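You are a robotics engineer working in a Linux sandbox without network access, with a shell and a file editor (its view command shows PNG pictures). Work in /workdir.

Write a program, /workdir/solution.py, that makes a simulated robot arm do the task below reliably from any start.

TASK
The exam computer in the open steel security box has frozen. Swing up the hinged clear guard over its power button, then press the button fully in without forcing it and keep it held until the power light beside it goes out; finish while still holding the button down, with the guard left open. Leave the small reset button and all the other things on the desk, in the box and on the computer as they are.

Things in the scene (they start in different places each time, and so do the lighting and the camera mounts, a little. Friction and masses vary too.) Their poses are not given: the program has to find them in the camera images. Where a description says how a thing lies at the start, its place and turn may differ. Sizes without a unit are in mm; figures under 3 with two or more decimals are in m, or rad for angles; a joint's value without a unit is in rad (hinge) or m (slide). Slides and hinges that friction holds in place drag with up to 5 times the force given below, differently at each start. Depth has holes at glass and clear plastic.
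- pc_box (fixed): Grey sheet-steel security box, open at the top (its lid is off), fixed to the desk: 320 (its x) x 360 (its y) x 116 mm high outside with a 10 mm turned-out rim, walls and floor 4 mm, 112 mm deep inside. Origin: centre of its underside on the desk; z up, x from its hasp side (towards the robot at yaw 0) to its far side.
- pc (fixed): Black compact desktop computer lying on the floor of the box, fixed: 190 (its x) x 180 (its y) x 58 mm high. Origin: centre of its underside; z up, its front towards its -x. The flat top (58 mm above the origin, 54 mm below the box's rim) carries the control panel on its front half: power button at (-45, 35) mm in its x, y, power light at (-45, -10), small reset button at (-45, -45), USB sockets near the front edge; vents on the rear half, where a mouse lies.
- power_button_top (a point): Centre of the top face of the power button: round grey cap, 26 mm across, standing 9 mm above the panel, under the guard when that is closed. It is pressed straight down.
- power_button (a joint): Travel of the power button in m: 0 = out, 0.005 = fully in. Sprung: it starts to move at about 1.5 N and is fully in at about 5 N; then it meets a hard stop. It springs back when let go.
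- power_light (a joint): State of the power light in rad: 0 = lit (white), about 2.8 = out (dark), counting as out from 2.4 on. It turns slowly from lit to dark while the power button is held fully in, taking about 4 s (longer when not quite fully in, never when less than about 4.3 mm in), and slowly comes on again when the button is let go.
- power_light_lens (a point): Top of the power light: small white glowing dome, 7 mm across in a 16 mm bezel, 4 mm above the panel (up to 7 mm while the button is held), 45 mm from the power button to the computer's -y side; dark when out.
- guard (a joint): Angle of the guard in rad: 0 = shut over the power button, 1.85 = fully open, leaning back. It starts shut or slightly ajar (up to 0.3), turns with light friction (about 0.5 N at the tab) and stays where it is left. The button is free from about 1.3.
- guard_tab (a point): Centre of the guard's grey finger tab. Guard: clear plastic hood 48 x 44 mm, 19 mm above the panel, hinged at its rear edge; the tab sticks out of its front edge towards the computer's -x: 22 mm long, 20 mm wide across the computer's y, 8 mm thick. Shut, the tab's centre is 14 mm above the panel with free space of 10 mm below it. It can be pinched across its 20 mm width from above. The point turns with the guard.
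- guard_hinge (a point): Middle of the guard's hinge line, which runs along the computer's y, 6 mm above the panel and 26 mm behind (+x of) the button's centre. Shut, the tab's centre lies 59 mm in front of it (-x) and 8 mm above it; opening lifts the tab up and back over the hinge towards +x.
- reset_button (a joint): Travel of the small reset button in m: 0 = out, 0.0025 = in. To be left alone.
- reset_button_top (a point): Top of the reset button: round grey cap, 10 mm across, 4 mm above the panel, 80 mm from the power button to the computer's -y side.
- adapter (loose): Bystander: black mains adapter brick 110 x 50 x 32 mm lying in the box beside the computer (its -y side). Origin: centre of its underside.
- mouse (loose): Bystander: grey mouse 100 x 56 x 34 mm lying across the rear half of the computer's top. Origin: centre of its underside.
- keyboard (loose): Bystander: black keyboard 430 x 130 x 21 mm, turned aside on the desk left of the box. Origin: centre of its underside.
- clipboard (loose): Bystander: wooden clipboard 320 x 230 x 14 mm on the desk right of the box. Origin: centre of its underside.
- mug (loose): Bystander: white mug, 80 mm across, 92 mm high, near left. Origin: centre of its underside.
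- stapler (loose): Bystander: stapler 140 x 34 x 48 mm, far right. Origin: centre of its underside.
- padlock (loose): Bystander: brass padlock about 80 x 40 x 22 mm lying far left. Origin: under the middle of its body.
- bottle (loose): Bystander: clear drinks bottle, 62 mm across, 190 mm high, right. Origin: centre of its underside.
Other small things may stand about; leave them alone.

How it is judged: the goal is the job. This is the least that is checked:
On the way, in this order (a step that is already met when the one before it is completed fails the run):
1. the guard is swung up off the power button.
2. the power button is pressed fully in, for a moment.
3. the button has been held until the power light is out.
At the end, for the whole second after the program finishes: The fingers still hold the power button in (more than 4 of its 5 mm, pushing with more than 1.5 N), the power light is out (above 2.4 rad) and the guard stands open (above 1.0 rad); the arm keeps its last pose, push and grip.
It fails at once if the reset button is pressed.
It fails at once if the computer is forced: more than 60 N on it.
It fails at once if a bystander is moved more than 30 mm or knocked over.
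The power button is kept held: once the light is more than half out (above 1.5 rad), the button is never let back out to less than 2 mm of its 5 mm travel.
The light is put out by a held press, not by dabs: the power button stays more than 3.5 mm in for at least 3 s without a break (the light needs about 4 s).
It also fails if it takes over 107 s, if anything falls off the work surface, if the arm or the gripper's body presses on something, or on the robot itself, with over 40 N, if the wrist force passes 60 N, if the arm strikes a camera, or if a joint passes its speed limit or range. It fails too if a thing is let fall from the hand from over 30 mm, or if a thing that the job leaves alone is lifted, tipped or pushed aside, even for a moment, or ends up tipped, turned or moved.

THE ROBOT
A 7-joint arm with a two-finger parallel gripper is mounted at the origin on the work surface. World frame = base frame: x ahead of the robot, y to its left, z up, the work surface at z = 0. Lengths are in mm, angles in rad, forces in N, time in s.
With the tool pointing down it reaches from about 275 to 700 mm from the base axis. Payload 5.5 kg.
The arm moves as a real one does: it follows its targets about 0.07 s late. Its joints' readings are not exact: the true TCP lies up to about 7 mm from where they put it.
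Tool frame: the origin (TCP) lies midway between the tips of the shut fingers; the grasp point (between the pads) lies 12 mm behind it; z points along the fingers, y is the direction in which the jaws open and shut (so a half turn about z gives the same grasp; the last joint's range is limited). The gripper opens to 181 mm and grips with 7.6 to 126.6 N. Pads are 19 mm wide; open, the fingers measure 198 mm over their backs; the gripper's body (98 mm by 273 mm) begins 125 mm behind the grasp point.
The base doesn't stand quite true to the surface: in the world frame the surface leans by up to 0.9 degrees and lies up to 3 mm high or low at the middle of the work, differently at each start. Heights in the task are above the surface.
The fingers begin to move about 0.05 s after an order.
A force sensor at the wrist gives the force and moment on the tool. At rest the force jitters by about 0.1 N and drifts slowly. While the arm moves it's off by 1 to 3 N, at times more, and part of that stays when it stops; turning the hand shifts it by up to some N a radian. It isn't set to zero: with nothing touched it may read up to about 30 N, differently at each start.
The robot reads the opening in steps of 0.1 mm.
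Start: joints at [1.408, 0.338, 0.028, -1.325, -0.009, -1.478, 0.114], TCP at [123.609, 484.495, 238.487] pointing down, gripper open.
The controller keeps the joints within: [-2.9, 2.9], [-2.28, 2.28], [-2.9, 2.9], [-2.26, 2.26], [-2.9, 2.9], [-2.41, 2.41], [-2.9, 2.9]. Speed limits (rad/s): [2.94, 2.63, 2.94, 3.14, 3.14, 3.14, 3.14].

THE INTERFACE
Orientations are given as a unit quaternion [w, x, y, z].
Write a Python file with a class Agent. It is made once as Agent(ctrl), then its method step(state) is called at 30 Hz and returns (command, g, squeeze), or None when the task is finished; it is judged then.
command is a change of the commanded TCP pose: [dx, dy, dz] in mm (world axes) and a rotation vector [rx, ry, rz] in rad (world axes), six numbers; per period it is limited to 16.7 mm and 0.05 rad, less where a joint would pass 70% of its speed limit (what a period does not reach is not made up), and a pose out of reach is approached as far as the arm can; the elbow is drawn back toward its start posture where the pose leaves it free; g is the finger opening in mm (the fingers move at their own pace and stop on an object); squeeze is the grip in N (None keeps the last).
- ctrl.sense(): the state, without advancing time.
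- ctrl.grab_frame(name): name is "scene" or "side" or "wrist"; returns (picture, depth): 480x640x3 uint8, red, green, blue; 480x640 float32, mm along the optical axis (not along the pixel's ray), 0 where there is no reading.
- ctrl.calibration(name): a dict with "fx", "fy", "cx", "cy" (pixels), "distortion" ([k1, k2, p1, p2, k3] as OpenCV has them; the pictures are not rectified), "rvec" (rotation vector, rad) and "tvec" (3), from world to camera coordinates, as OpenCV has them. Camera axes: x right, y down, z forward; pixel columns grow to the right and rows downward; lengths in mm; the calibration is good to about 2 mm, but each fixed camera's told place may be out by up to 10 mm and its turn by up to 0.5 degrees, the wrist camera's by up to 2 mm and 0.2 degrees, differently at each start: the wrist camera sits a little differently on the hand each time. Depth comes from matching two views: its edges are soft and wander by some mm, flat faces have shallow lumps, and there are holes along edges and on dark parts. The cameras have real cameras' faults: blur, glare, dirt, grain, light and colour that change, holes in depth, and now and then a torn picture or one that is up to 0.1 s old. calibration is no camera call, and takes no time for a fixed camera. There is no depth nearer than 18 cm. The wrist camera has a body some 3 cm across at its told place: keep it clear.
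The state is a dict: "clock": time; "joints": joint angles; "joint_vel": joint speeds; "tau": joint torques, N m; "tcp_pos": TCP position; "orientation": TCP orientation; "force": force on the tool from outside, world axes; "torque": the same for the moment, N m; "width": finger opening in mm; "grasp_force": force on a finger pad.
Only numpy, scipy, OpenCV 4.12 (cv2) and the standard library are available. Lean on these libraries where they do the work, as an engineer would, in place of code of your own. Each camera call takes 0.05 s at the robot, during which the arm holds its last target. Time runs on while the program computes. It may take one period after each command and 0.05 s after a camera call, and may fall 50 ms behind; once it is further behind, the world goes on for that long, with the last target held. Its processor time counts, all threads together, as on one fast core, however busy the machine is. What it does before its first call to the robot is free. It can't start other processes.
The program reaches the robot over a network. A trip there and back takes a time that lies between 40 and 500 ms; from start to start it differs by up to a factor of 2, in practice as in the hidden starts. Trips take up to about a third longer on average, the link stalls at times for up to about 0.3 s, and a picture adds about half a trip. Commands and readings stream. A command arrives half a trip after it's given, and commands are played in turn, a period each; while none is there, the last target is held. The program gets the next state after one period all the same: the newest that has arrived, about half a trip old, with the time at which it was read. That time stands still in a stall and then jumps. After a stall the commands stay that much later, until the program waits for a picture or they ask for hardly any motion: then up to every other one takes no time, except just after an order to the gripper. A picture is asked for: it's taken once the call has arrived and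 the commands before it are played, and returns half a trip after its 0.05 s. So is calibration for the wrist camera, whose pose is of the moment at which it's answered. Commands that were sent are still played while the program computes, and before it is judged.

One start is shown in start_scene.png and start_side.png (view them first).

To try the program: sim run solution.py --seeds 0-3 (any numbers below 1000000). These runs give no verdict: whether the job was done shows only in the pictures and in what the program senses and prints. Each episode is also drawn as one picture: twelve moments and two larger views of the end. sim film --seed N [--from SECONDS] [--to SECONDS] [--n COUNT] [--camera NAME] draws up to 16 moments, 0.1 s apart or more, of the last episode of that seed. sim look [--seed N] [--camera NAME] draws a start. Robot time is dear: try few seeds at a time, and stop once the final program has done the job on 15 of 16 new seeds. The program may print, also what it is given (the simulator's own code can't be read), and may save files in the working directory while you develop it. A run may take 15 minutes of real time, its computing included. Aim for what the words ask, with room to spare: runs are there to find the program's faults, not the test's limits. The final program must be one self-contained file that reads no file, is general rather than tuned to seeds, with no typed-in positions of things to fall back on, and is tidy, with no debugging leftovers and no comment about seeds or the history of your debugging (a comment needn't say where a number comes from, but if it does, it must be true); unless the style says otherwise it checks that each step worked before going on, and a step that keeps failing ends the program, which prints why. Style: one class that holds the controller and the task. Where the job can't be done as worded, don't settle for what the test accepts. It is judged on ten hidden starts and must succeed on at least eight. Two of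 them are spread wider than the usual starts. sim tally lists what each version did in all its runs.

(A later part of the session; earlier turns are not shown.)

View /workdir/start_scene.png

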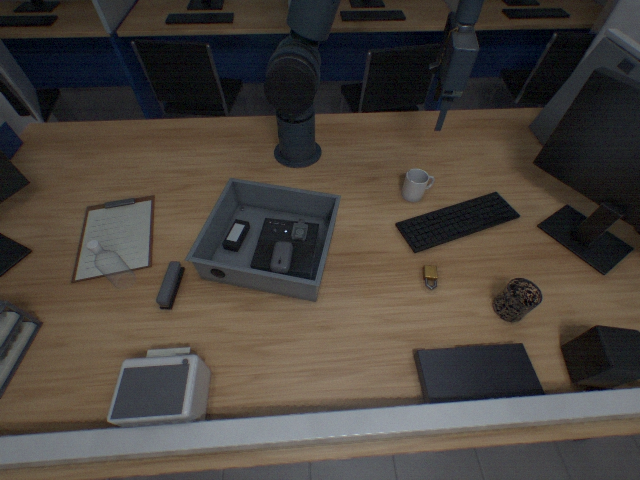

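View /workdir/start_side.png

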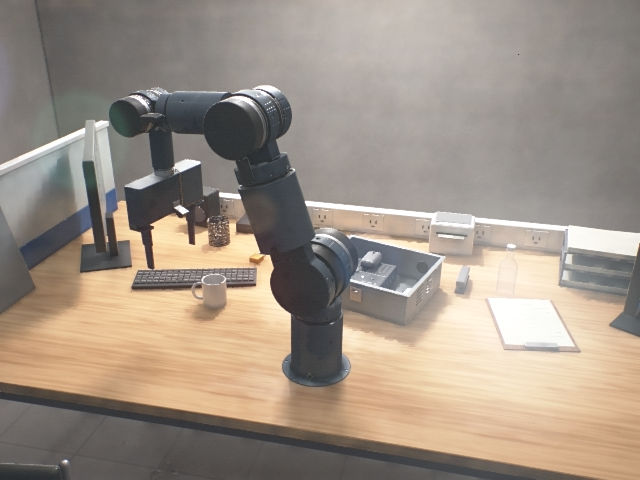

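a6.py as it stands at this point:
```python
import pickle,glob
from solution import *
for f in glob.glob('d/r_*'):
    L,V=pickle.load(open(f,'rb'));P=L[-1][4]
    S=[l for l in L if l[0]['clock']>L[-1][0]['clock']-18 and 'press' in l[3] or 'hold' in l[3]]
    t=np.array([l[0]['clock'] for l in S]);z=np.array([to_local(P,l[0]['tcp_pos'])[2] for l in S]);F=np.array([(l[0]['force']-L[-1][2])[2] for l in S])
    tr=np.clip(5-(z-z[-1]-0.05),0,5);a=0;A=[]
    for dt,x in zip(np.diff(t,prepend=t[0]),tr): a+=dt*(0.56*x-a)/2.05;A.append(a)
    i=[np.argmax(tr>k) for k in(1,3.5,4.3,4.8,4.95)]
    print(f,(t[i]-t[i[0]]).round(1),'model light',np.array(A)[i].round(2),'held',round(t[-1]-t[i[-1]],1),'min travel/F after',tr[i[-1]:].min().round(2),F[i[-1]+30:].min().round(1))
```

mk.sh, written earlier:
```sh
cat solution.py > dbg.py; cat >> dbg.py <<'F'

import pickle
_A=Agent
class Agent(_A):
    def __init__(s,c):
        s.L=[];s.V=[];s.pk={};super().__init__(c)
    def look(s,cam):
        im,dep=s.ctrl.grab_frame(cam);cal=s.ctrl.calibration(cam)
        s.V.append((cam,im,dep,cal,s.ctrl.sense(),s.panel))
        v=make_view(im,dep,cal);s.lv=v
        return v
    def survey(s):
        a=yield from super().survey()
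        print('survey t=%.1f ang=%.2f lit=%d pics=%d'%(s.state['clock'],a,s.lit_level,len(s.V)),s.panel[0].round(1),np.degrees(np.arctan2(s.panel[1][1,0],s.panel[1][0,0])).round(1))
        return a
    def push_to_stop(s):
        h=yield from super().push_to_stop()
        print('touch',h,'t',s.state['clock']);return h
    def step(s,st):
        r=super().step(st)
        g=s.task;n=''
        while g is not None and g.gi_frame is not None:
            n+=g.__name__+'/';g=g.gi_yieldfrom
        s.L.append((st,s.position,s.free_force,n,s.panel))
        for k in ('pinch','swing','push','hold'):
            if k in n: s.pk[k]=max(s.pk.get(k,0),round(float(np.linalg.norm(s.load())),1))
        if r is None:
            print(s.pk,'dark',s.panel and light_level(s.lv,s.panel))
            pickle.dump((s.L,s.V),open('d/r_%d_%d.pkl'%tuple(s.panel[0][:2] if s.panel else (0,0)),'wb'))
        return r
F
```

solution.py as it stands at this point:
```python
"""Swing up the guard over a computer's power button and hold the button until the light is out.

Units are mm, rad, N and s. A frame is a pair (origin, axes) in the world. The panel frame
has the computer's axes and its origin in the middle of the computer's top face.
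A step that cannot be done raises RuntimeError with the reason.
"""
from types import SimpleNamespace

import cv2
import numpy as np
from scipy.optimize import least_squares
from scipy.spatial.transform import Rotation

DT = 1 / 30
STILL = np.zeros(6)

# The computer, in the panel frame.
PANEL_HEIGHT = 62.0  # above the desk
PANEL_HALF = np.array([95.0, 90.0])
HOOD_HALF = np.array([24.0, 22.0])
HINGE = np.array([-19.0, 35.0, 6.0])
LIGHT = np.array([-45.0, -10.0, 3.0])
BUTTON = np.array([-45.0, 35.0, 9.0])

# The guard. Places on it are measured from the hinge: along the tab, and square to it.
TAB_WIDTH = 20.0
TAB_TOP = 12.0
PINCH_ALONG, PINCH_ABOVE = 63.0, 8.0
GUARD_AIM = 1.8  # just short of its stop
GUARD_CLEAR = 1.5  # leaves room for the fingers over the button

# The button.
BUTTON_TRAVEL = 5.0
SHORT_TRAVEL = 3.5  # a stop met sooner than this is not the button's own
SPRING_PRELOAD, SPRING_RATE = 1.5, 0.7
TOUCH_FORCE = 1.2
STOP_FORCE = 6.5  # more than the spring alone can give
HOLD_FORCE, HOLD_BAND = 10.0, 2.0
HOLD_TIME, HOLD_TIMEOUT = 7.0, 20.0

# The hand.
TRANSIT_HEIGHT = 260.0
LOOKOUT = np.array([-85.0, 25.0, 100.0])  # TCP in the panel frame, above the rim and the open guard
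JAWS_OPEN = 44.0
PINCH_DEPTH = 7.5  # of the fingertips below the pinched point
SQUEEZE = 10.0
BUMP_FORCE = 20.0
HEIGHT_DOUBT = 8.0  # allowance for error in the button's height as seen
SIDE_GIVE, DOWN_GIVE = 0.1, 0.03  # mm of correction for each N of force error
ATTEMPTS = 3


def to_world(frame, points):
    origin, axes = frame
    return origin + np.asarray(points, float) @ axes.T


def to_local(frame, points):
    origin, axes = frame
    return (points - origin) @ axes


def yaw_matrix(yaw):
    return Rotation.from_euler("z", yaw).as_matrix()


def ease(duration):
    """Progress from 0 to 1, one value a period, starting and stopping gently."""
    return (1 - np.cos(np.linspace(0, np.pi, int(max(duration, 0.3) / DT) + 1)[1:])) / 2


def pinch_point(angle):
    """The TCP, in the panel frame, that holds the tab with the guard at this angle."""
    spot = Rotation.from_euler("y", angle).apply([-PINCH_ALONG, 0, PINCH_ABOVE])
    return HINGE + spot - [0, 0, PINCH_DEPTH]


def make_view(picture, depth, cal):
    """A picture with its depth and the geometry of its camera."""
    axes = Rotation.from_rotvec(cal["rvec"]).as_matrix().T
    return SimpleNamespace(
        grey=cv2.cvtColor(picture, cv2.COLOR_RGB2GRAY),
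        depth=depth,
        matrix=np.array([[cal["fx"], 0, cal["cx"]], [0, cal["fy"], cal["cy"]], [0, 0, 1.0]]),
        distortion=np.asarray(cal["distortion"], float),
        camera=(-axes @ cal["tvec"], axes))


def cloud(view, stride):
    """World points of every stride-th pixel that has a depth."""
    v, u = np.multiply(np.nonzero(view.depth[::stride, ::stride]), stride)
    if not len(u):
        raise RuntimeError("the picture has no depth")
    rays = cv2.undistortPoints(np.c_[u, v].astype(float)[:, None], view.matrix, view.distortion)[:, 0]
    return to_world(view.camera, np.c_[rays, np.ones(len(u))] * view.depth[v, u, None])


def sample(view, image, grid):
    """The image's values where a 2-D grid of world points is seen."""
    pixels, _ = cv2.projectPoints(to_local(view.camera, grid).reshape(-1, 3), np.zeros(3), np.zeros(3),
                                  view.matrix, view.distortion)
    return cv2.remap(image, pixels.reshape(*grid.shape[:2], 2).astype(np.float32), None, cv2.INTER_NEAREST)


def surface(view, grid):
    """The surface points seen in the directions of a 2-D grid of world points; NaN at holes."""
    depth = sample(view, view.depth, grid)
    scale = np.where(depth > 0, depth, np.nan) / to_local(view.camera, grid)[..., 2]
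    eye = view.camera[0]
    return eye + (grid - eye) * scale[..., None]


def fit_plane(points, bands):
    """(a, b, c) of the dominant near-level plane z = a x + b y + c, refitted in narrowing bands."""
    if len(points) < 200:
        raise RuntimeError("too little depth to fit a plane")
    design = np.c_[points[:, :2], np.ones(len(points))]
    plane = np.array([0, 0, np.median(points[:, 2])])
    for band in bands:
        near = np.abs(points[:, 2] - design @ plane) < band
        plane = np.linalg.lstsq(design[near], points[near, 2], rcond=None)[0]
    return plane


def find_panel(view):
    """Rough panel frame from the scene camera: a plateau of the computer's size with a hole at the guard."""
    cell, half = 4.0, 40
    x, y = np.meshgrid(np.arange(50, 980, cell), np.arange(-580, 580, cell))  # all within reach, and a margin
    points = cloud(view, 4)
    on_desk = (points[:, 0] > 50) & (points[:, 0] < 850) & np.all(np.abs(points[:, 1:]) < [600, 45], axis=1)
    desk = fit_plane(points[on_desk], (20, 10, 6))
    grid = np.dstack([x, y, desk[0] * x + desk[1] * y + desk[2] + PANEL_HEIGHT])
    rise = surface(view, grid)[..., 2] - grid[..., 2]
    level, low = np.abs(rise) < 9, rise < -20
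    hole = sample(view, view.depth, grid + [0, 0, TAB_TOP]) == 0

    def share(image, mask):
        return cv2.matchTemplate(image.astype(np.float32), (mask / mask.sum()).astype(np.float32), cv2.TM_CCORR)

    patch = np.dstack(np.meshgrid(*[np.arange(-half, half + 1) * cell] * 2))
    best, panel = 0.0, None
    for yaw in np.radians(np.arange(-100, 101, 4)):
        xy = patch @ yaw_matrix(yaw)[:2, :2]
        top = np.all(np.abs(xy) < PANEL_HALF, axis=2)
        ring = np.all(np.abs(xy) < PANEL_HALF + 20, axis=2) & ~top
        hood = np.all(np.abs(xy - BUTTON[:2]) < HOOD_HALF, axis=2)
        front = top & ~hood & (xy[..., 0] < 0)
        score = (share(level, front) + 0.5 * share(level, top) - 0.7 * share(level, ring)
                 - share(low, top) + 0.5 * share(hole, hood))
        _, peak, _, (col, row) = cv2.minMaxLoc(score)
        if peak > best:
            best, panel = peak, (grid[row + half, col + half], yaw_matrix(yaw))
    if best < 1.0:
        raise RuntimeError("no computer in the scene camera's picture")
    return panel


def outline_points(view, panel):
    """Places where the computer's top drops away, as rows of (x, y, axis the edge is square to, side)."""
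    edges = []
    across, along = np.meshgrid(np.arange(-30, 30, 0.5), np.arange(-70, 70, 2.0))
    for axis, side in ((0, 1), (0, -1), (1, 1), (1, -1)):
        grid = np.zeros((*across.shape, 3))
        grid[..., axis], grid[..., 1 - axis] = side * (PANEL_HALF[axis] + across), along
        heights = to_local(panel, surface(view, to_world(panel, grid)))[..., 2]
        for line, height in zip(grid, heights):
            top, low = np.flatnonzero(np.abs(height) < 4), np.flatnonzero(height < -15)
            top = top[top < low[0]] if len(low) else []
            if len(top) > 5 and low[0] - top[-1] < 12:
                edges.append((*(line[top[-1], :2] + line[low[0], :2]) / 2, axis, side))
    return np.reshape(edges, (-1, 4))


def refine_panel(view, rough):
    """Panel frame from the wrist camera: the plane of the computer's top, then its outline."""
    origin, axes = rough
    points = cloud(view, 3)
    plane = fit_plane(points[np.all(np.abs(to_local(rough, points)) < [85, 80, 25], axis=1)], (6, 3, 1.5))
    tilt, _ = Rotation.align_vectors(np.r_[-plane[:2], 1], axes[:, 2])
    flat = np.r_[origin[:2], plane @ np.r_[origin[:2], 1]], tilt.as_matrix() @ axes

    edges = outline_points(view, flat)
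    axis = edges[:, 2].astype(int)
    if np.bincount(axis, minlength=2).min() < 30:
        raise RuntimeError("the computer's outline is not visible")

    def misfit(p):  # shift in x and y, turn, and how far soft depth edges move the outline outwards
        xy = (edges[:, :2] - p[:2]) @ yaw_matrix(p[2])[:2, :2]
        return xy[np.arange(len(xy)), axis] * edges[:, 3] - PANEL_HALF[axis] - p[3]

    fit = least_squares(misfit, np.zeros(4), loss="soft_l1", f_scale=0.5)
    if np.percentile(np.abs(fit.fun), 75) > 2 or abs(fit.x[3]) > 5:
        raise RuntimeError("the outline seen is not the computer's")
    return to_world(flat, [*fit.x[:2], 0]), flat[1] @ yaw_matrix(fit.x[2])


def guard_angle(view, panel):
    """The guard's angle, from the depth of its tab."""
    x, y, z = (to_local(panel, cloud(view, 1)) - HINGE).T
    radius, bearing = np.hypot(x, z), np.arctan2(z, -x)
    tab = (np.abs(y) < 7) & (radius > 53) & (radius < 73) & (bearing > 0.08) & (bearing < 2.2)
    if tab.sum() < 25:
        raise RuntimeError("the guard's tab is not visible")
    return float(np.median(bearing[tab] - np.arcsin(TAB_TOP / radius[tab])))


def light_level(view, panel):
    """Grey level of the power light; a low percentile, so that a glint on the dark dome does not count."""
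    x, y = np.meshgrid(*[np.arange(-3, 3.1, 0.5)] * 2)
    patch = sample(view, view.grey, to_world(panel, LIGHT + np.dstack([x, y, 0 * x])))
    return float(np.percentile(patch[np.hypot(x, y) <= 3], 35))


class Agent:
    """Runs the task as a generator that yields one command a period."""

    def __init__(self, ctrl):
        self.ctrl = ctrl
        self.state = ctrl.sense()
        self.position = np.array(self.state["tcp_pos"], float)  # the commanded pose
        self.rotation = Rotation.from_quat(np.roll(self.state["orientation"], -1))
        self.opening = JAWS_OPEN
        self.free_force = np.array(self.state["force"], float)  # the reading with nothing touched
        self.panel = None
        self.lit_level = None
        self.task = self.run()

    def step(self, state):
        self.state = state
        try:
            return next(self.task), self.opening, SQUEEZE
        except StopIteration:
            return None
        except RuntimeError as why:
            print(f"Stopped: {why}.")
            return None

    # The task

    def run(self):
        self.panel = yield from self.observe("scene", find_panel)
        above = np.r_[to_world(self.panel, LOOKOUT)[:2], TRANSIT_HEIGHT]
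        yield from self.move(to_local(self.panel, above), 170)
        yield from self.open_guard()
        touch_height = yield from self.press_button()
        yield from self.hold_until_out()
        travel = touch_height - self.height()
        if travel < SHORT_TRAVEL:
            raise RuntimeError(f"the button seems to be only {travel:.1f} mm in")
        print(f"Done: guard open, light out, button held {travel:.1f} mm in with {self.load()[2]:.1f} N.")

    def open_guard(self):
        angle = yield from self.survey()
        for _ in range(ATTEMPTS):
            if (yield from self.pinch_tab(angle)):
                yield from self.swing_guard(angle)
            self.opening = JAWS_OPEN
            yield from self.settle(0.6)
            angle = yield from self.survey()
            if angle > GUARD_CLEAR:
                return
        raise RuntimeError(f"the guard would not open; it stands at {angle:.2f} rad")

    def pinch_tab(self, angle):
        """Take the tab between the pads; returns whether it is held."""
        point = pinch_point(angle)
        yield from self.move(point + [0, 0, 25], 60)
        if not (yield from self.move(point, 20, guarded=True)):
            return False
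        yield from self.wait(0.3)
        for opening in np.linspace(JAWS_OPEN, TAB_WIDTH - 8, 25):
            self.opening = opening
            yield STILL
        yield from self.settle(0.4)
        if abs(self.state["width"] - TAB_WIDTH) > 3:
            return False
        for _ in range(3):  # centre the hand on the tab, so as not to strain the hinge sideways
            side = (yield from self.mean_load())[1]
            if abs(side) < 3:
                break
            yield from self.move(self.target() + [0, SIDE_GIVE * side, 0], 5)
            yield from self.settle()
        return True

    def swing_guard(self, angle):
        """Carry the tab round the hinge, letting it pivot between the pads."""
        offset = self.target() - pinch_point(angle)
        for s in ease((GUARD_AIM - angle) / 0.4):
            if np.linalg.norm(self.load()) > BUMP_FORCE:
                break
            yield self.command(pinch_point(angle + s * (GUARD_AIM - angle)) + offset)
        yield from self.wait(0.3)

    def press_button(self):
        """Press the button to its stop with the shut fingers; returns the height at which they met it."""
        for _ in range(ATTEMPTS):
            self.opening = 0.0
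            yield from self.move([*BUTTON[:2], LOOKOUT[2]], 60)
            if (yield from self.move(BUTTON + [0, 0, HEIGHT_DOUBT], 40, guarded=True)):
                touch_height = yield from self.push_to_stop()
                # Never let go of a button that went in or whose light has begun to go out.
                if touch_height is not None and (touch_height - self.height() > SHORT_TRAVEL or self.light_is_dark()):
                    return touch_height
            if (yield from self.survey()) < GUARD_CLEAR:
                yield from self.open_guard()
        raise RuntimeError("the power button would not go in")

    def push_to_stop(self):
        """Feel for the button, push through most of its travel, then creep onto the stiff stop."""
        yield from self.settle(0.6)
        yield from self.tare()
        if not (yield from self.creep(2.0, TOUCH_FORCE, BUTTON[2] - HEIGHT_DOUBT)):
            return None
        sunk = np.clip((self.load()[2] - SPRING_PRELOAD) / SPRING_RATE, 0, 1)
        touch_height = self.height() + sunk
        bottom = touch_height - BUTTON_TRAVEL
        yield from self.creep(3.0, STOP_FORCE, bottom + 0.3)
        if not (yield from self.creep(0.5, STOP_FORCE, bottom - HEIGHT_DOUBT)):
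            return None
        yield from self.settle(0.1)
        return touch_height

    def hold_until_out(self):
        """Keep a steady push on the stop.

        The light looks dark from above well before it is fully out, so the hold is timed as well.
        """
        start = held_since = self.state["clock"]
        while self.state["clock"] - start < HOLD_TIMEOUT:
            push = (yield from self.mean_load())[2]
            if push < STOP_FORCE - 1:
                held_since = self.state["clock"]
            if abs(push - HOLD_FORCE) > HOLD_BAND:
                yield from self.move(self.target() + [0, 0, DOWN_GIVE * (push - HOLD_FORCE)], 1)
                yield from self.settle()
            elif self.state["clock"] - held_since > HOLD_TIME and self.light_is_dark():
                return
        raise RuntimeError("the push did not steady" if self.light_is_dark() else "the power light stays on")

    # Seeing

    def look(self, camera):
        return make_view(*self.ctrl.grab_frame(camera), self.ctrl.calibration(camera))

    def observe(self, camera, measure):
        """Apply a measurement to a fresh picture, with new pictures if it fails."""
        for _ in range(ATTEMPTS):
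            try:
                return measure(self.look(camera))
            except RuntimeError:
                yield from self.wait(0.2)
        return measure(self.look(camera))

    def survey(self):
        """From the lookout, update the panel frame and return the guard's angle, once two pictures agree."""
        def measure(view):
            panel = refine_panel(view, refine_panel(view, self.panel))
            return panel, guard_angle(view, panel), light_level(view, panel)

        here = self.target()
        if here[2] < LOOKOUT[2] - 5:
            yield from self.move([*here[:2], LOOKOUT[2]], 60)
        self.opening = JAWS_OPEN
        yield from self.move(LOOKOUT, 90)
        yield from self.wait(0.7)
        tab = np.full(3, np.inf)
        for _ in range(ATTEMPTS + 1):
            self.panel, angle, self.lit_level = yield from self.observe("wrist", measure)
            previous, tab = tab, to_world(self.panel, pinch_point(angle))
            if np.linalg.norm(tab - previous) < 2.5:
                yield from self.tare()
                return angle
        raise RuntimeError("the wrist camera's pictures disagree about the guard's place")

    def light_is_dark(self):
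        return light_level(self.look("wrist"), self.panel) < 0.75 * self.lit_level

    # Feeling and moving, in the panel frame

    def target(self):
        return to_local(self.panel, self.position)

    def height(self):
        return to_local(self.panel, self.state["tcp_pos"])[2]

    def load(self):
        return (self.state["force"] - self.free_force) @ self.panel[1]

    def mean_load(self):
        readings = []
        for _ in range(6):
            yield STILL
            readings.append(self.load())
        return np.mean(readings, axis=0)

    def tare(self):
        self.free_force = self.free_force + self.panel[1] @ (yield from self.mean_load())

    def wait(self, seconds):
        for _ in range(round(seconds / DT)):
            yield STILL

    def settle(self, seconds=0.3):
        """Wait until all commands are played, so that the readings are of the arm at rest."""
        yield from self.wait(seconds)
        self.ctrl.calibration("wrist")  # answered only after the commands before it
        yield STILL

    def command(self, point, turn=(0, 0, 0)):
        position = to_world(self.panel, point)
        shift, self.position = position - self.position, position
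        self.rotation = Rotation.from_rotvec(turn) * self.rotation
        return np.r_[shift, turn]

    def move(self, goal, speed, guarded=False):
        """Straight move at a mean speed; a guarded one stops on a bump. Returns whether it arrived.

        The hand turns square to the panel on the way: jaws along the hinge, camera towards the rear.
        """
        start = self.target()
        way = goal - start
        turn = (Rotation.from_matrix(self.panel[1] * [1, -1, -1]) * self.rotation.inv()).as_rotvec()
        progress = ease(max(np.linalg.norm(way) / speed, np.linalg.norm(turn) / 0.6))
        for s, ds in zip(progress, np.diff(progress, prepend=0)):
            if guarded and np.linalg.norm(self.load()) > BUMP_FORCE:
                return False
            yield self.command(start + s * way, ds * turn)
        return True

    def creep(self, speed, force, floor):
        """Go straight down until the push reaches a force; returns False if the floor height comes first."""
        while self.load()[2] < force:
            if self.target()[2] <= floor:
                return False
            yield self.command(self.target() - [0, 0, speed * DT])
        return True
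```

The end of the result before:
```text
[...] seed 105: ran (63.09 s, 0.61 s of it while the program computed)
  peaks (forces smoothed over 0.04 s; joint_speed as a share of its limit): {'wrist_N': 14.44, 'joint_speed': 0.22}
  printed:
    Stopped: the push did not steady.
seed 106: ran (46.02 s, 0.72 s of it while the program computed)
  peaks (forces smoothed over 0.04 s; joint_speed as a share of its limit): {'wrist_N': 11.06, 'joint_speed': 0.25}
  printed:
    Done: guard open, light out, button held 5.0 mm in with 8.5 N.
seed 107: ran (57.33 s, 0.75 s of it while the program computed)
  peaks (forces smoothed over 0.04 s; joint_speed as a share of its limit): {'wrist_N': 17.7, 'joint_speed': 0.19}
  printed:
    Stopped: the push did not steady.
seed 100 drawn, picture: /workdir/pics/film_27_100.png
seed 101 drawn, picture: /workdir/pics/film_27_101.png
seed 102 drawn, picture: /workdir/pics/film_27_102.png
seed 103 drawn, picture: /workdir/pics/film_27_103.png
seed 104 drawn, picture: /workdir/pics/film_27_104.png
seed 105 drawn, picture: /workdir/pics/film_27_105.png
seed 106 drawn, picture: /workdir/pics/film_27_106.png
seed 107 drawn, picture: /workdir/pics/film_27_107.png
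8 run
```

```bash
cd /workdir; rm d/r_*; sim run dbg.py --seeds 100,107; cat > a7.py <<'E'
import pickle,glob
from solution import *
np.set_printoptions(precision=2,suppress=True,linewidth=160)
for f in glob.glob('d/r_*'):
    L,V=pickle.load(open(f,'rb'));P=L[-1][4];print(f)
    S=[l for l in L if 'push' in l[3] or 'hold' in l[3]]
    for st,p,f0,n,_ in S[100::12]: print('%.2f'%st['clock'],n[4:],to_local(P,p),to_local(P,st['tcp_pos']),(st['force']-f0)@P[1])
E
python3 a7.py
```

```text
seed 100: ran (46.95 s, 0.61 s of it while the program computed)
  peaks (forces smoothed over 0.04 s; joint_speed as a share of its limit): {'wrist_N': 13.21, 'joint_speed': 0.19}
  printed:
    survey t=8.4 ang=0.21 lit=255 pics=3 [533.6  80.5  59.6] 31.2
    survey t=24.8 ang=1.69 lit=255 pics=5 [532.8  79.7  59.3] 31.2
    touch 8.429588231412579 t 37.2833
    Done: guard open, light out, button held 5.0 mm in with 10.1 N.
    {'pinch': 7.4, 'swing': 11.8, 'push': 13.0, 'hold': 13.1} dark 54.0
seed 107: ran (43.41 s, 0.45 s of it while the program computed)
  peaks (forces smoothed over 0.04 s; joint_speed as a share of its limit): {'wrist_N': 10.69, 'joint_speed': 0.19}
  printed:
    survey t=7.8 ang=0.19 lit=255 pics=3 [519.2  69.4  59.4] 21.8
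    survey t=21.7 ang=1.69 lit=255 pics=5 [519.4  69.6  59.5] 22.1
    touch 8.742199878299974 t 34.0333
    Done: guard open, light out, button held 5.1 mm in with 10.0 N.
    {'pinch': 3.6, 'swing': 11.1, 'push': 10.6, 'hold': 10.6} dark 73.0
seed 100 drawn, picture: /workdir/pics/film_29_100.png
seed 107 drawn, picture: /workdir/pics/film_29_107.png
2 run
d/r_519_69.pkl
28.16 press_button/push_to_stop/push_to_stop/creep/ [-45.    35.    11.93] [-44.81  35.24  13.24] [-0.13 -0.02 -0.21]
28.57 press_button/push_to_stop/push_to_stop/creep/ [-45.    35.    11.13] [-44.79  35.1   12.46] [-0.09 -0.04 -0.21]
28.96 press_button/push_to_stop/push_to_stop/creep/ [-45.    35.    10.33] [-44.8   35.33  11.68] [-0.12 -0.07 -0.06]
29.36 press_button/push_to_stop/push_to_stop/creep/ [-45.    35.     9.53] [-44.77  35.2   10.89] [-0.08  0.04 -0.1 ]
29.79 press_button/push_to_stop/push_to_stop/creep/ [-45.    35.     8.73] [-44.79  35.06  10.  ] [-0.34 -0.09  0.1 ]
30.17 press_button/push_to_stop/push_to_stop/creep/ [-45.    35.     7.93] [-44.77  35.3    9.26] [-0.17  0.08 -0.05]
30.50 press_button/push_to_stop/push_to_stop/creep/ [-45.  35.   7.] [-44.77  35.23   8.56] [-0.4   0.42  1.29]
30.98 press_button/push_to_stop/push_to_stop/creep/ [-45.   35.    5.8] [-44.77  35.21   7.48] [-0.66 -0.05  2.42]
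31.38 press_button/push_to_stop/push_to_stop/creep/ [-45.   35.    4.6] [-44.77  35.2    6.49] [-0.52  0.98  2.9 ]
31.77 press_button/push_to_stop/push_to_stop/creep/ [-45.   35.    3.9] [-44.77  35.18   5.31] [-0.5   1.33  3.7 ]
32.17 press_button/push_to_stop/push_to_stop/creep/ [-45.   35.    3.7] [-44.76  35.21   4.33] [-0.82 -1.58  4.55]
32.58 press_button/push_to_stop/push_to_stop/creep/ [-45.   35.    3.5] [-44.75  35.21   4.16] [-0.98 -1.18  4.67]
32.97 press_button/push_to_stop/push_to_stop/creep/ [-45.   35.    3.3] [-44.77  35.18   4.01] [-0.33  0.54  4.72]
33.38 press_button/push_to_stop/push_to_stop/creep/ [-45.   35.    3.1] [-44.74  35.17   3.84] [-1.52  1.01  4.76]
34.16 hold_until_out/mean_load/ [-45.    35.     3.05] [-44.76  35.23   3.64] [-0.75 -2.78 10.12]
34.58 hold_until_out/mean_load/ [-45.    35.     3.05] [-44.75  35.22   3.64] [-0.82 -2.76 10.14]
34.98 hold_until_out/mean_load/ [-45.    35.     3.05] [-44.75  35.23   3.64] [-0.74 -2.85 10.14]
35.33 hold_until_out/mean_load/ [-45.    35.     3.05] [-44.76  35.22   3.65] [-0.72 -2.75 10.11]
35.76 hold_until_out/mean_load/ [-45.    35.     3.05] [-44.76  35.23   3.64] [-0.77 -2.81 10.  ]
36.14 hold_until_out/mean_load/ [-45.    35.     3.05] [-44.76  35.23   3.64] [-0.82 -2.85 10.06]
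36.58 hold_until_out/mean_load/ [-45.    35.     3.05] [-44.76  35.22   3.64] [-0.74 -2.78 10.12]
36.97 hold_until_out/mean_load/ [-45.    35.     3.05] [-44.76  35.22   3.64] [-0.74 -2.81 10.  ]
37.37 hold_until_out/mean_load/ [-45.    35.     3.05] [-44.75  35.23   3.64] [-0.77 -2.83 10.08]
37.73 hold_until_out/mean_load/ [-45.    35.     3.05] [-44.76  35.23   3.64] [-0.82 -2.77 10.05]
38.17 hold_until_out/mean_load/ [-45.    35.     3.05] [-44.76  35.23   3.65] [-0.82 -2.8  10.06]
38.51 hold_until_out/mean_load/ [-45.    35.     3.05] [-44.75  35.22   3.65] [-0.75 -2.76 10.12]
38.98 hold_until_out/mean_load/ [-45.    35.     3.05] [-44.75  35.23   3.64] [-0.87 -2.81 10.06]
39.34 hold_until_out/mean_load/ [-45.    35.     3.05] [-44.76  35.23   3.64] [-0.71 -2.77  9.95]
39.75 hold_until_out/mean_load/ [-45.    35.     3.05] [-44.76  35.23   3.64] [-0.71 -2.74 10.06]
40.16 hold_until_out/mean_load/ [-45.    35.     3.05] [-44.76  35.23   3.64] [-0.74 -2.8  10.04]
40.57 hold_until_out/mean_load/ [-45.    35.     3.05] [-44.75  35.23   3.64] [-0.78 -2.77 10.  ]
40.98 hold_until_out/mean_load/ [-45.    35.     3.05] [-44.76  35.23   3.64] [-0.69 -2.83 10.03]
d/r_532_79.pkl
31.30 press_button/push_to_stop/push_to_stop/creep/ [-45.    35.    11.93] [-44.66  35.4   13.44] [ 0.12 -0.12 -0.2 ]
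31.73 press_button/push_to_stop/push_to_stop/creep/ [-45.    35.    11.13] [-44.87  34.95  12.65] [ 0.12 -0.07 -0.23]
32.02 press_button/push_to_stop/push_to_stop/creep/ [-45.    35.    10.33] [-44.8   35.05  12.02] [-0.01  0.04 -0.17]
32.52 press_button/push_to_stop/push_to_stop/creep/ [-45.    35.     9.53] [-44.74  35.25  11.  ] [-0.14 -0.1  -0.17]
32.82 press_button/push_to_stop/push_to_stop/creep/ [-45.    35.     8.73] [-44.84  34.96  10.52] [ 0.03  0.16 -0.07]
33.26 press_button/push_to_stop/push_to_stop/creep/ [-45.    35.     7.93] [-44.66  35.24   9.61] [-0.07  0.03 -0.21]
33.71 press_button/push_to_stop/push_to_stop/creep/ [-45.    35.     7.13] [-44.6   35.42   8.72] [ 0.06 -0.06  0.08]
34.11 press_button/push_to_stop/push_to_stop/creep/ [-45.    35.     6.03] [-44.79  35.03   7.84] [0.54 1.68 1.83]
34.52 press_button/push_to_stop/push_to_stop/creep/ [-45.    35.     4.83] [-44.75  35.12   6.87] [-0.75 -1.95  2.48]
34.90 press_button/push_to_stop/push_to_stop/creep/ [-45.    35.     3.63] [-44.76  35.09   5.87] [-0.33 -0.73  3.08]
35.33 press_button/push_to_stop/push_to_stop/creep/ [-45.    35.     3.43] [-44.74  35.08   4.59] [-0.24 -1.13  4.05]
35.72 press_button/push_to_stop/push_to_stop/creep/ [-45.    35.     3.23] [-44.74  35.08   3.95] [-0.72 -2.09  4.46]
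36.12 press_button/push_to_stop/push_to_stop/creep/ [-45.    35.     3.03] [-44.73  35.12   3.78] [-0.07 -1.07  4.62]
36.51 press_button/push_to_stop/push_to_stop/creep/ [-45.    35.     2.83] [-44.67  35.25   3.64] [-1.84 -3.64  4.71]
37.40 hold_until_out/mean_load/ [-45.   35.    2.8] [-44.68  35.24   3.44] [-1.03 -3.4  12.46]
37.76 hold_until_out/settle/wait/ [-45.    35.     2.87] [-44.69  35.24   3.43] [-0.98 -3.27 12.45]
38.74 hold_until_out/mean_load/ [-45.    35.     2.87] [-44.69  35.24   3.43] [-1.03 -3.36 12.54]
39.08 hold_until_out/settle/wait/ [-45.    35.     2.95] [-44.69  35.24   3.43] [-1.12 -3.31 12.51]
39.98 hold_until_out/mean_load/ [-45.    35.     2.95] [-44.69  35.24   3.44] [-1.02 -3.4  12.44]
40.41 hold_until_out/settle/wait/ [-45.    35.     3.02] [-44.69  35.24   3.43] [-1.05 -3.36 12.48]
41.22 hold_until_out/mean_load/ [-45.    35.     3.02] [-44.68  35.24   3.44] [-1.12 -3.29 12.43]
41.62 hold_until_out/move/ [-45.   35.    3.1] [-44.69  35.24   3.43] [-1.08 -3.36 12.45]
42.46 hold_until_out/mean_load/ [-45.   35.    3.1] [-44.69  35.24   3.44] [-1.07 -3.32 12.55]
42.83 hold_until_out/move/ [-45.    35.     3.17] [-44.69  35.24   3.43] [-1.05 -3.41 12.48]
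43.73 hold_until_out/mean_load/ [-45.    35.     3.17] [-44.71  35.25   3.47] [ 0.41 -3.91  9.97]
44.11 hold_until_out/mean_load/ [-45.    35.     3.17] [-44.71  35.25   3.47] [ 0.34 -4.01 10.03]
```

```bash
cd /workdir; python3 - <<'E'
s=open('solution.py').read()
s=s.replace("""HOLD_FORCE, HOLD_BAND = 10.0, 2.0
HOLD_TIME, HOLD_TIMEOUT = 7.0, 20.0""","""HOLD_MIN, HOLD_MAX = 7.0, 20.0  # wide apart, as joint friction defeats fine corrections
HOLD_TIME, HOLD_TIMEOUT = 7.0, 30.0""")
s=s.replace("SIDE_GIVE, DOWN_GIVE = 0.1, 0.03  # mm of correction for each N of force error","SIDE_GIVE = 0.1  # mm of correction for each N of sideways force\nNUDGE = 0.12  # step by which the push is corrected")
s=s.replace("""            if abs(push - HOLD_FORCE) > HOLD_BAND:
                yield from self.move(self.target() + [0, 0, DOWN_GIVE * (push - HOLD_FORCE)], 1)
""","""            if not HOLD_MIN < push < HOLD_MAX:
                yield from self.move(self.target() + [0, 0, NUDGE if push >= HOLD_MAX else -NUDGE], 1)
""")
s=s.replace("Keep a steady push on the stop.","Stay still on the stop, nudging only if the push is too weak or too strong.")
open('solution.py','w').write(s)
E
rm d/r_*; sh mk.sh; sim run dbg.py --seeds 102,103,105; python3 a6.py
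```

```text
seed 102: ran (48.02 s, 0.54 s of it while the program computed)
  peaks (forces smoothed over 0.04 s; joint_speed as a share of its limit): {'wrist_N': 11.47, 'joint_speed': 0.19}
  printed:
    survey t=9.3 ang=0.19 lit=255 pics=3 [594.5  72.   56. ] 15.1
    survey t=26.4 ang=1.72 lit=255 pics=5 [594.8  71.8  56.2] 15.3
    touch 10.725799372901326 t 37.8833
    Done: guard open, light out, button held 5.1 mm in with 9.3 N.
    {'pinch': 6.5, 'swing': 11.7, 'push': 11.3, 'hold': 11.6} dark 58.39999999999999
seed 103: ran (50.52 s, 0.55 s of it while the program computed)
  peaks (forces smoothed over 0.04 s; joint_speed as a share of its limit): {'wrist_N': 12.81, 'joint_speed': 0.18}
  printed:
    survey t=8.9 ang=0.06 lit=255 pics=3 [530.6 103.5  58. ] 5.2
    survey t=27.8 ang=1.69 lit=255 pics=5 [530.4 103.3  58. ] 5.2
    touch 8.055293099661943 t 40.375
    Done: guard open, light out, button held 5.0 mm in with 9.3 N.
    {'pinch': 9.7, 'swing': 13.8, 'push': 11.2, 'hold': 11.4} dark 63.0
seed 105: ran (49.55 s, 0.51 s of it while the program computed)
  peaks (forces smoothed over 0.04 s; joint_speed as a share of its limit): {'wrist_N': 14.16, 'joint_speed': 0.21}
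  printed:
    survey t=8.2 ang=0.18 lit=255 pics=3 [672.1  85.6  61.3] 17.3
    survey t=26.8 ang=1.72 lit=255 pics=5 [671.7  85.4  61.3] 16.9
    touch 8.65259845268738 t 40.0333
    Done: guard open, light out, button held 5.1 mm in with 13.9 N.
    {'pinch': 10.3, 'swing': 14.3, 'push': 14.1, 'hold': 14.2} dark 71.0
seed 102 drawn, picture: /workdir/pics/film_32_102.png
seed 103 drawn, picture: /workdir/pics/film_32_103.png
seed 105 drawn, picture: /workdir/pics/film_32_105.png
3 run
d/r_530_103.pkl [0.  0.9 1.2 2.  2. ] model light [0.07 0.52 0.73 1.33 1.35] held 7.7 min travel/F after 4.97 9.2
d/r_594_71.pkl [0.  0.7 1.  1.8 1.8] model light [0.13 0.55 0.75 1.33 1.35] held 7.8 min travel/F after 5.0 9.1
d/r_671_85.pkl [0.  0.9 1.2 2.2 3.3] model light [0.08 0.54 0.78 1.5  2.02] held 7.5 min travel/F after 4.98 13.9
```

```bash
cd /workdir; sim run solution.py --seeds 200-207
```

```text
seed 200: ran (47.68 s, 0.68 s of it while the program computed)
  peaks (forces smoothed over 0.04 s; joint_speed as a share of its limit): {'wrist_N': 17.09, 'joint_speed': 0.23}
  printed:
    Done: guard open, light out, button held 5.1 mm in with 10.1 N.
seed 201: ran (43.33 s, 0.68 s of it while the program computed)
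  peaks (forces smoothed over 0.04 s; joint_speed as a share of its limit): {'wrist_N': 12.85, 'joint_speed': 0.19}
  printed:
    Done: guard open, light out, button held 5.0 mm in with 9.6 N.
seed 202: ran (47.33 s, 0.67 s of it while the program computed)
  peaks (forces smoothed over 0.04 s; joint_speed as a share of its limit): {'wrist_N': 13.84, 'joint_speed': 0.22}
  printed:
    Done: guard open, light out, button held 5.0 mm in with 9.4 N.
seed 203: ran (45.47 s, 0.68 s of it while the program computed)
  peaks (forces smoothed over 0.04 s; joint_speed as a share of its limit): {'wrist_N': 16.15, 'joint_speed': 0.21}
  printed:
    Done: guard open, light out, button held 5.2 mm in with 15.9 N.
seed 204: ran (48.1 s, 0.46 s of it while the program computed)
  peaks (forces smoothed over 0.04 s; joint_speed as a share of its limit): {'wrist_N': 14.64, 'joint_speed': 0.18}
  printed:
    Done: guard open, light out, button held 5.1 mm in with 7.1 N.
seed 205: ran (47.62 s, 0.59 s of it while the program computed)
  peaks (forces smoothed over 0.04 s; joint_speed as a share of its limit): {'wrist_N': 10.77, 'joint_speed': 0.2}
  printed:
    Done: guard open, light out, button held 5.1 mm in with 7.1 N.
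seed 206: ran (45.55 s, 0.34 s of it while the program computed)
  peaks (forces smoothed over 0.04 s; joint_speed as a share of its limit): {'wrist_N': 11.65, 'joint_speed': 0.21}
  printed:
    Done: guard open, light out, button held 5.1 mm in with 9.4 N.
seed 207: ran (47.27 s, 0.59 s of it while the program computed)
  peaks (forces smoothed over 0.04 s; joint_speed as a share of its limit): {'wrist_N': 11.43, 'joint_speed': 0.25}
  printed:
    Done: guard open, light out, button held 5.0 mm in with 8.3 N.
seed 200 drawn, picture: /workdir/pics/film_40_200.png
seed 201 drawn, picture: /workdir/pics/film_40_201.png
seed 202 drawn, picture: /workdir/pics/film_40_202.png
seed 203 drawn, picture: /workdir/pics/film_40_203.png
seed 204 drawn, picture: /workdir/pics/film_40_204.png
seed 205 drawn, picture: /workdir/pics/film_40_205.png
seed 206 drawn, picture: /workdir/pics/film_40_206.png
seed 207 drawn, picture: /workdir/pics/film_40_207.png
8 run
```

```bash
cd /workdir; sim run solution.py --seeds 208-215; python3 - <<'E'
import cv2,glob,numpy as np
F=[cv2.imread(glob.glob(f'pics/film_*_{s}.png')[0]) for s in range(200,216)]
def grid(I,n): return np.vstack([np.hstack(I[i:i+n]) for i in range(0,len(I),n)])
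cv2.imwrite('m.png',grid([f[675:985,130:600] for f in F],4))
cv2.imwrite('m2.png',grid([np.hstack([f[:225,:300],f[450:675,900:]]) for f in F]+[np.zeros((225,600,3),np.uint8)]*2,3))
E
sim tally
```

View /workdir/m.png

View /workdir/m2.png

```text
seed 208: ran (46.42 s, 0.68 s of it while the program computed)
  peaks (forces smoothed over 0.04 s; joint_speed as a share of its limit): {'wrist_N': 14.53, 'joint_speed': 0.19}
  printed:
    Done: guard open, light out, button held 5.0 mm in with 7.3 N.
seed 209: ran (48.92 s, 0.7 s of it while the program computed)
  peaks (forces smoothed over 0.04 s; joint_speed as a share of its limit): {'wrist_N': 13.76, 'joint_speed': 0.19}
  printed:
    Done: guard open, light out, button held 4.9 mm in with 8.0 N.
seed 210: ran (45.44 s, 0.64 s of it while the program computed)
  peaks (forces smoothed over 0.04 s; joint_speed as a share of its limit): {'wrist_N': 16.42, 'joint_speed': 0.19}
  printed:
    Done: guard open, light out, button held 5.1 mm in with 9.8 N.
seed 211: ran (51.62 s, 0.57 s of it while the program computed)
  peaks (forces smoothed over 0.04 s; joint_speed as a share of its limit): {'wrist_N': 13.14, 'joint_speed': 0.22}
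  printed:
    Done: guard open, light out, button held 5.1 mm in with 11.0 N.
seed 212: ran (51.08 s, 0.47 s of it while the program computed)
  peaks (forces smoothed over 0.04 s; joint_speed as a share of its limit): {'wrist_N': 14.41, 'joint_speed': 0.22}
  printed:
    Done: guard open, light out, button held 5.1 mm in with 10.7 N.
seed 213: ran (44.64 s, 0.53 s of it while the program computed)
  peaks (forces smoothed over 0.04 s; joint_speed as a share of its limit): {'wrist_N': 11.29, 'joint_speed': 0.22}
  printed:
    Done: guard open, light out, button held 5.1 mm in with 7.3 N.
seed 214: ran (45.95 s, 0.5 s of it while the program computed)
  peaks (forces smoothed over 0.04 s; joint_speed as a share of its limit): {'wrist_N': 13.07, 'joint_speed': 0.23}
  printed:
    Done: guard open, light out, button held 5.1 mm in with 11.9 N.
seed 215: ran (44.48 s, 0.47 s of it while the program computed)
  peaks (forces smoothed over 0.04 s; joint_speed as a share of its limit): {'wrist_N': 9.99, 'joint_speed': 0.2}
  printed:
    Done: guard open, light out, button held 5.0 mm in with 9.3 N.
seed 208 drawn, picture: /workdir/pics/film_48_208.png
seed 209 drawn, picture: /workdir/pics/film_48_209.png
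seed 210 drawn, picture: /workdir/pics/film_48_210.png
seed 211 drawn, picture: /workdir/pics/film_48_211.png
seed 212 drawn, picture: /workdir/pics/film_48_212.png
seed 213 drawn, picture: /workdir/pics/film_48_213.png
seed 214 drawn, picture: /workdir/pics/film_48_214.png
seed 215 drawn, picture: /workdir/pics/film_48_215.png
8 run
version 1, e0.py: 6 runs, on seeds 1-6; peak wrist force 0 N, highest fall 0 mm, largest shift of a thing to be left alone 0 mm
version 2, e1.py: 6 runs, on seeds 4-9; peak wrist force 4 N, highest fall 0 mm, largest shift of a thing to be left alone 0 mm
version 3, dbg.py: 2 runs, on seeds 4,8; peak wrist force 22 N, highest fall 0 mm, largest shift of a thing to be left alone 0 mm
version 4, dbg.py: 6 runs, on seeds 1-2,5-6,100,107; peak wrist force 14 N, highest fall 0 mm, largest shift of a thing to be left alone 0 mm
version 5, inj.py: 1 runs, on seeds 3; peak wrist force 13 N, highest fall 0 mm, largest shift of a thing to be left alone 0 mm
version 6, solution.py: 8 runs, on seeds 100-107; peak wrist force 18 N, highest fall 0 mm, largest shift of a thing to be left alone 0 mm
version 7, dbg.py: 3 runs, on seeds 102-103,105; peak wrist force 14 N, highest fall 0 mm, largest shift of a thing to be left alone 0 mm
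version 8, solution.py as it stands: 16 runs, on seeds 200-215; peak wrist force 17 N, highest fall 0 mm, largest shift of a thing to be left alone 0 mm
```

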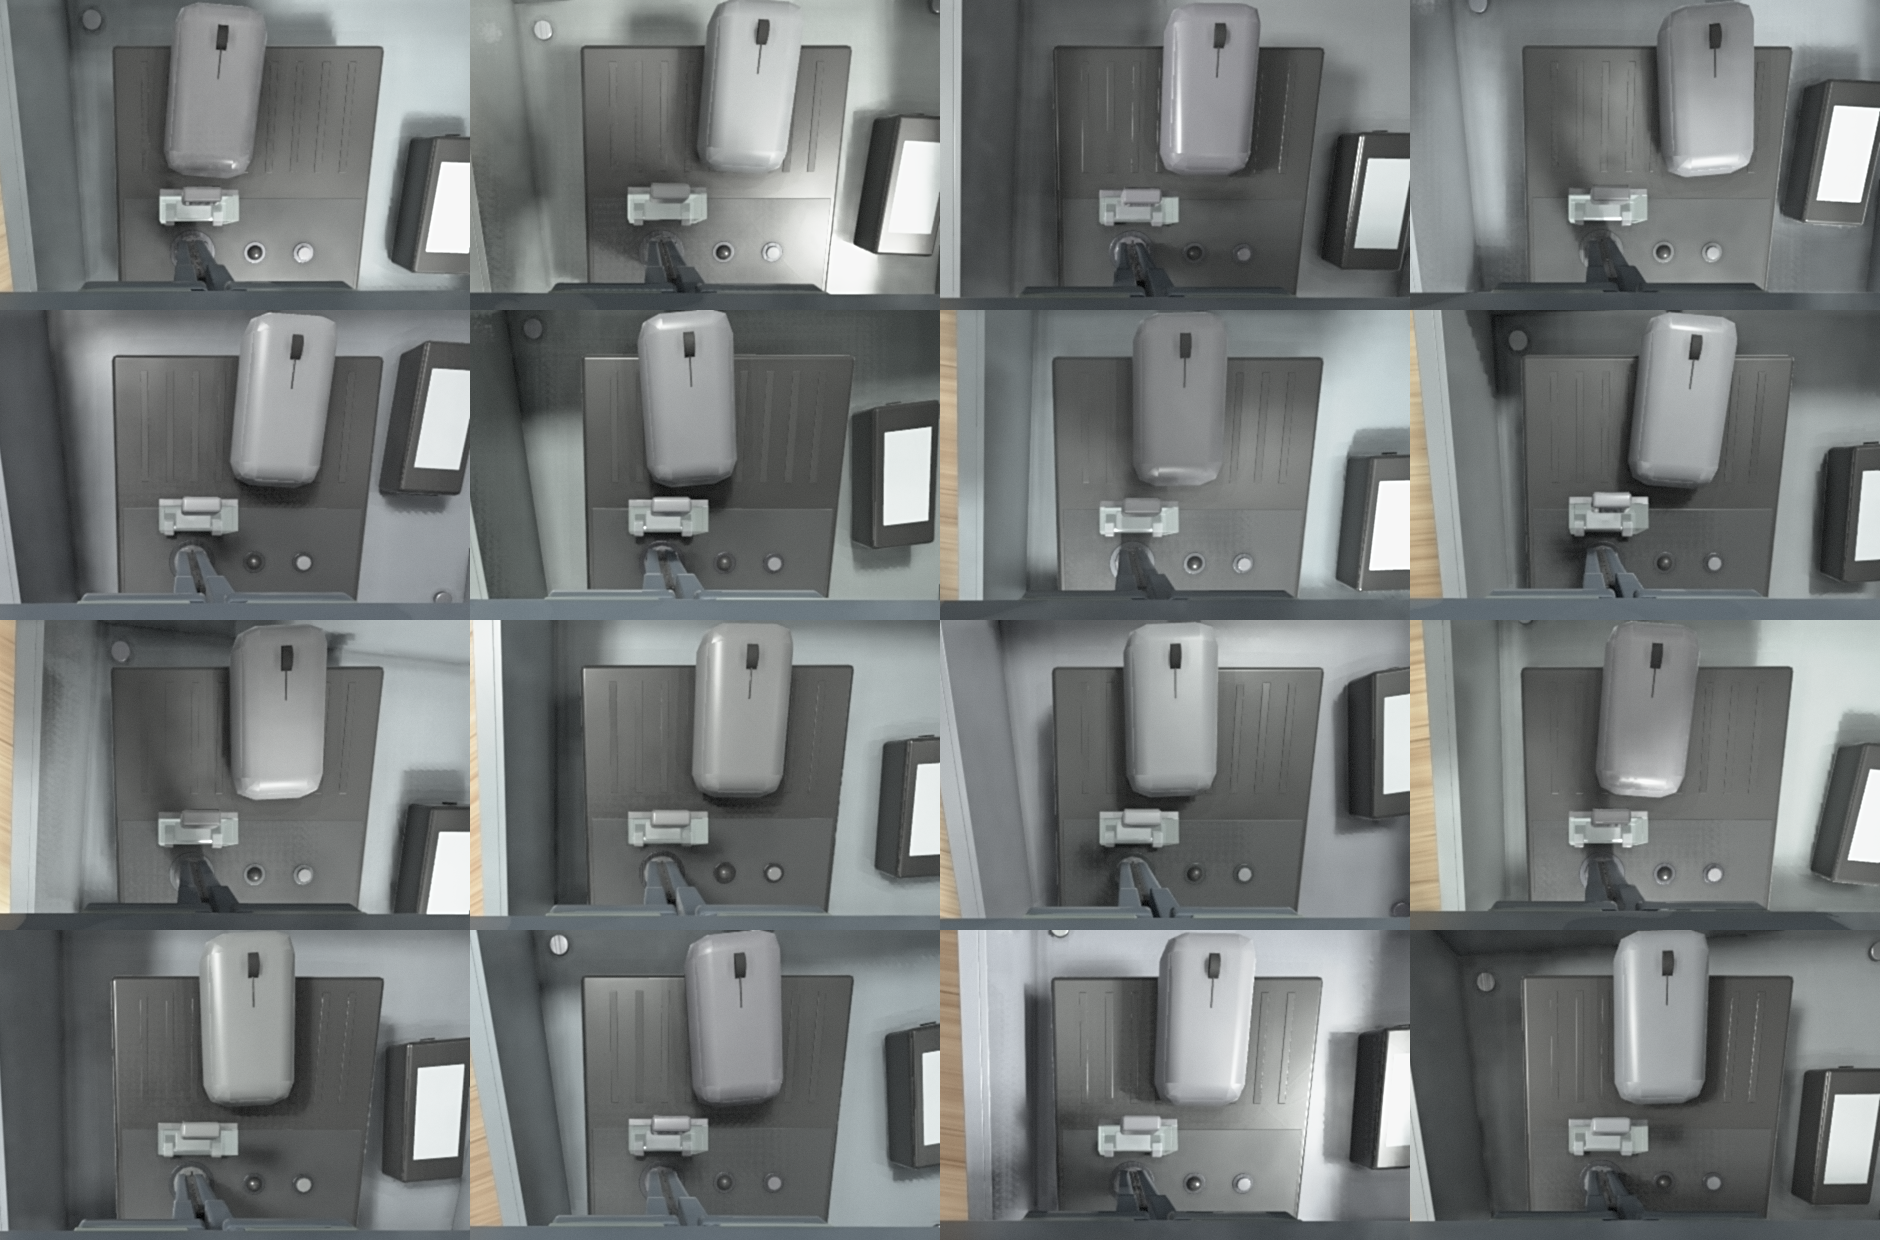

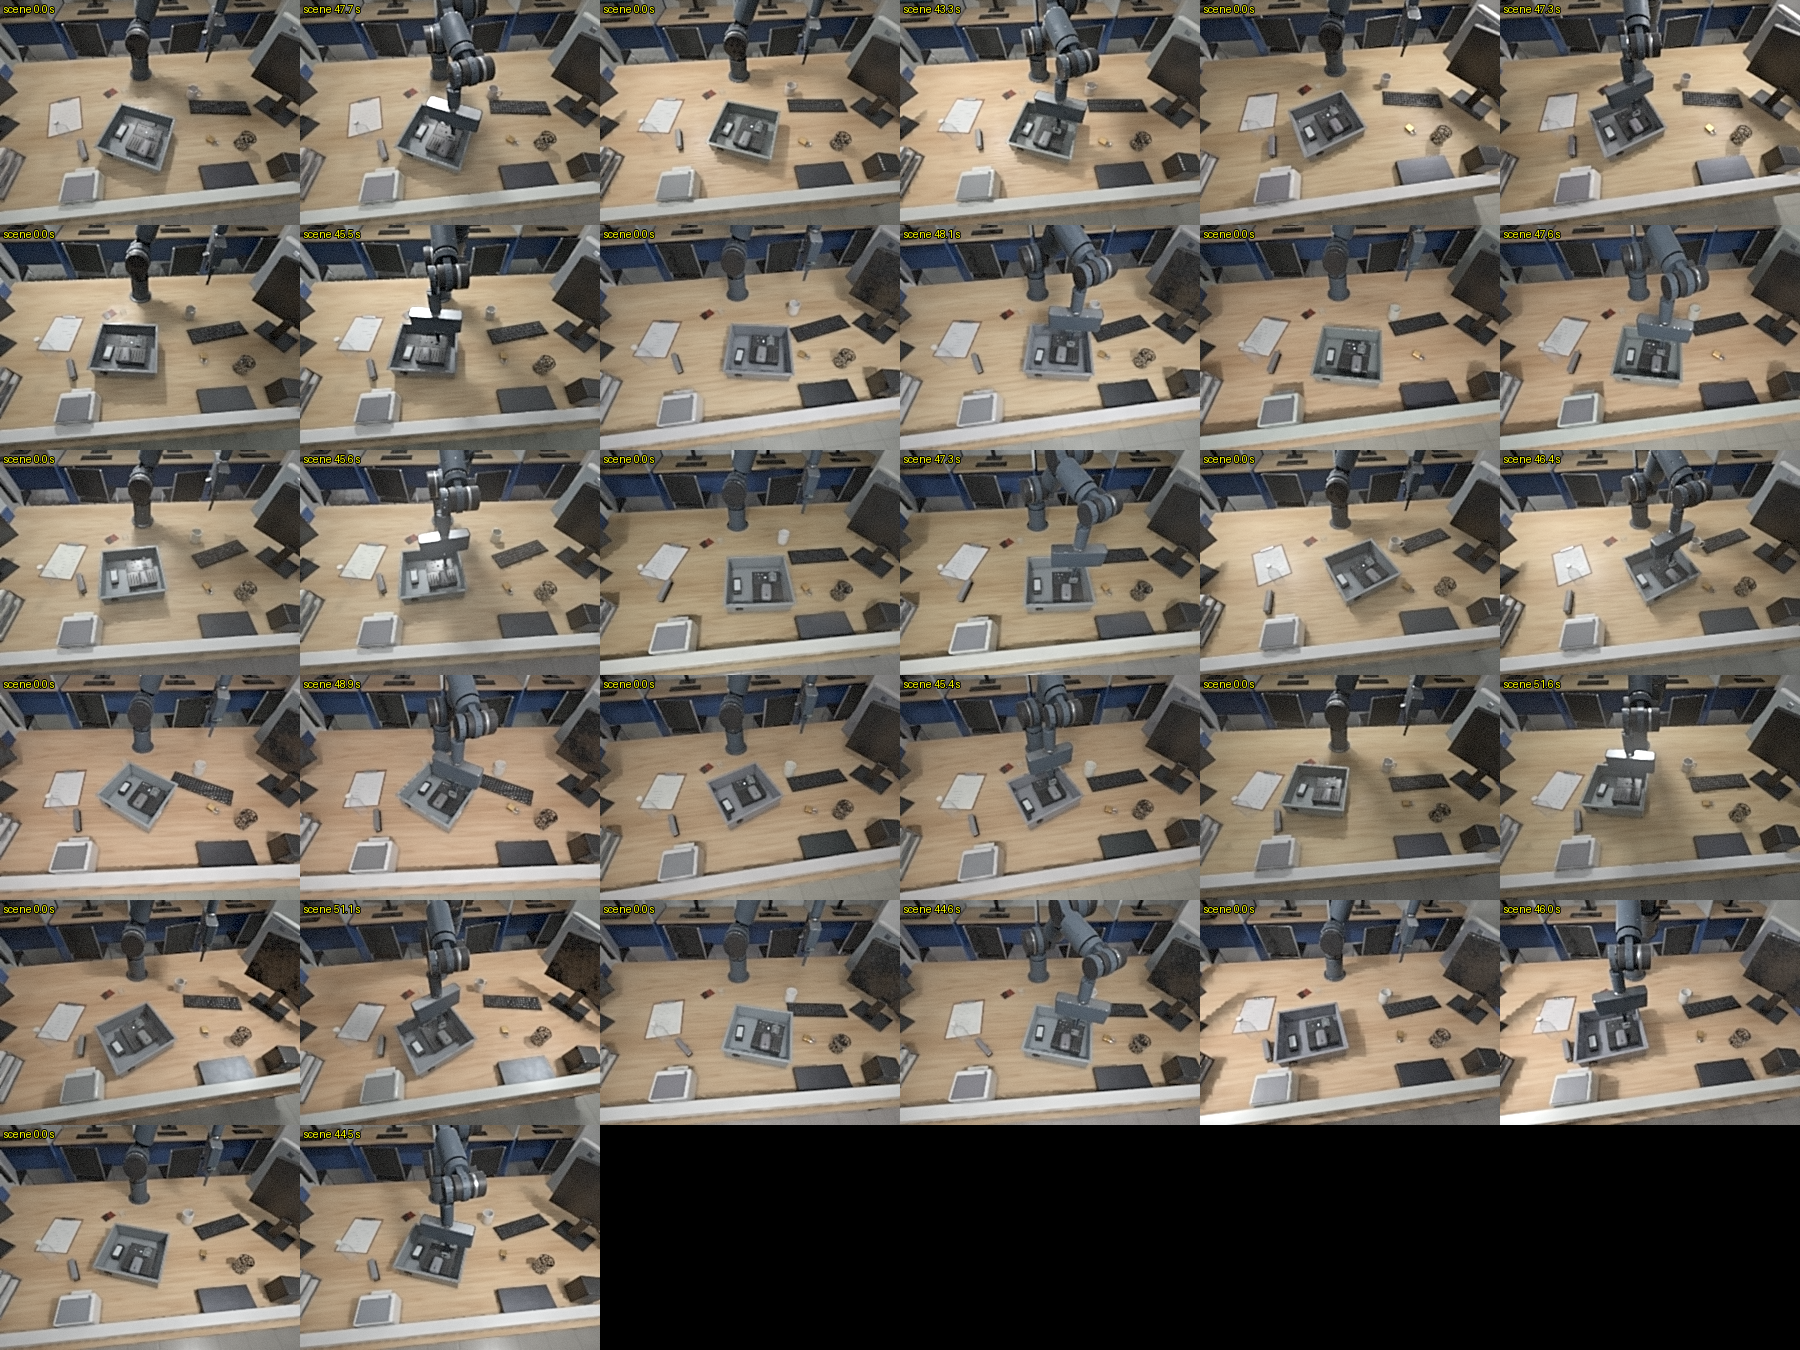

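```bash
cd /workdir; rm -rf a?.py e?.py base.py dbg.py inj.py mk.sh m*.png d __pycache__; ls
```

```text
pics
solution.py
start_scene.png
start_side.png
```

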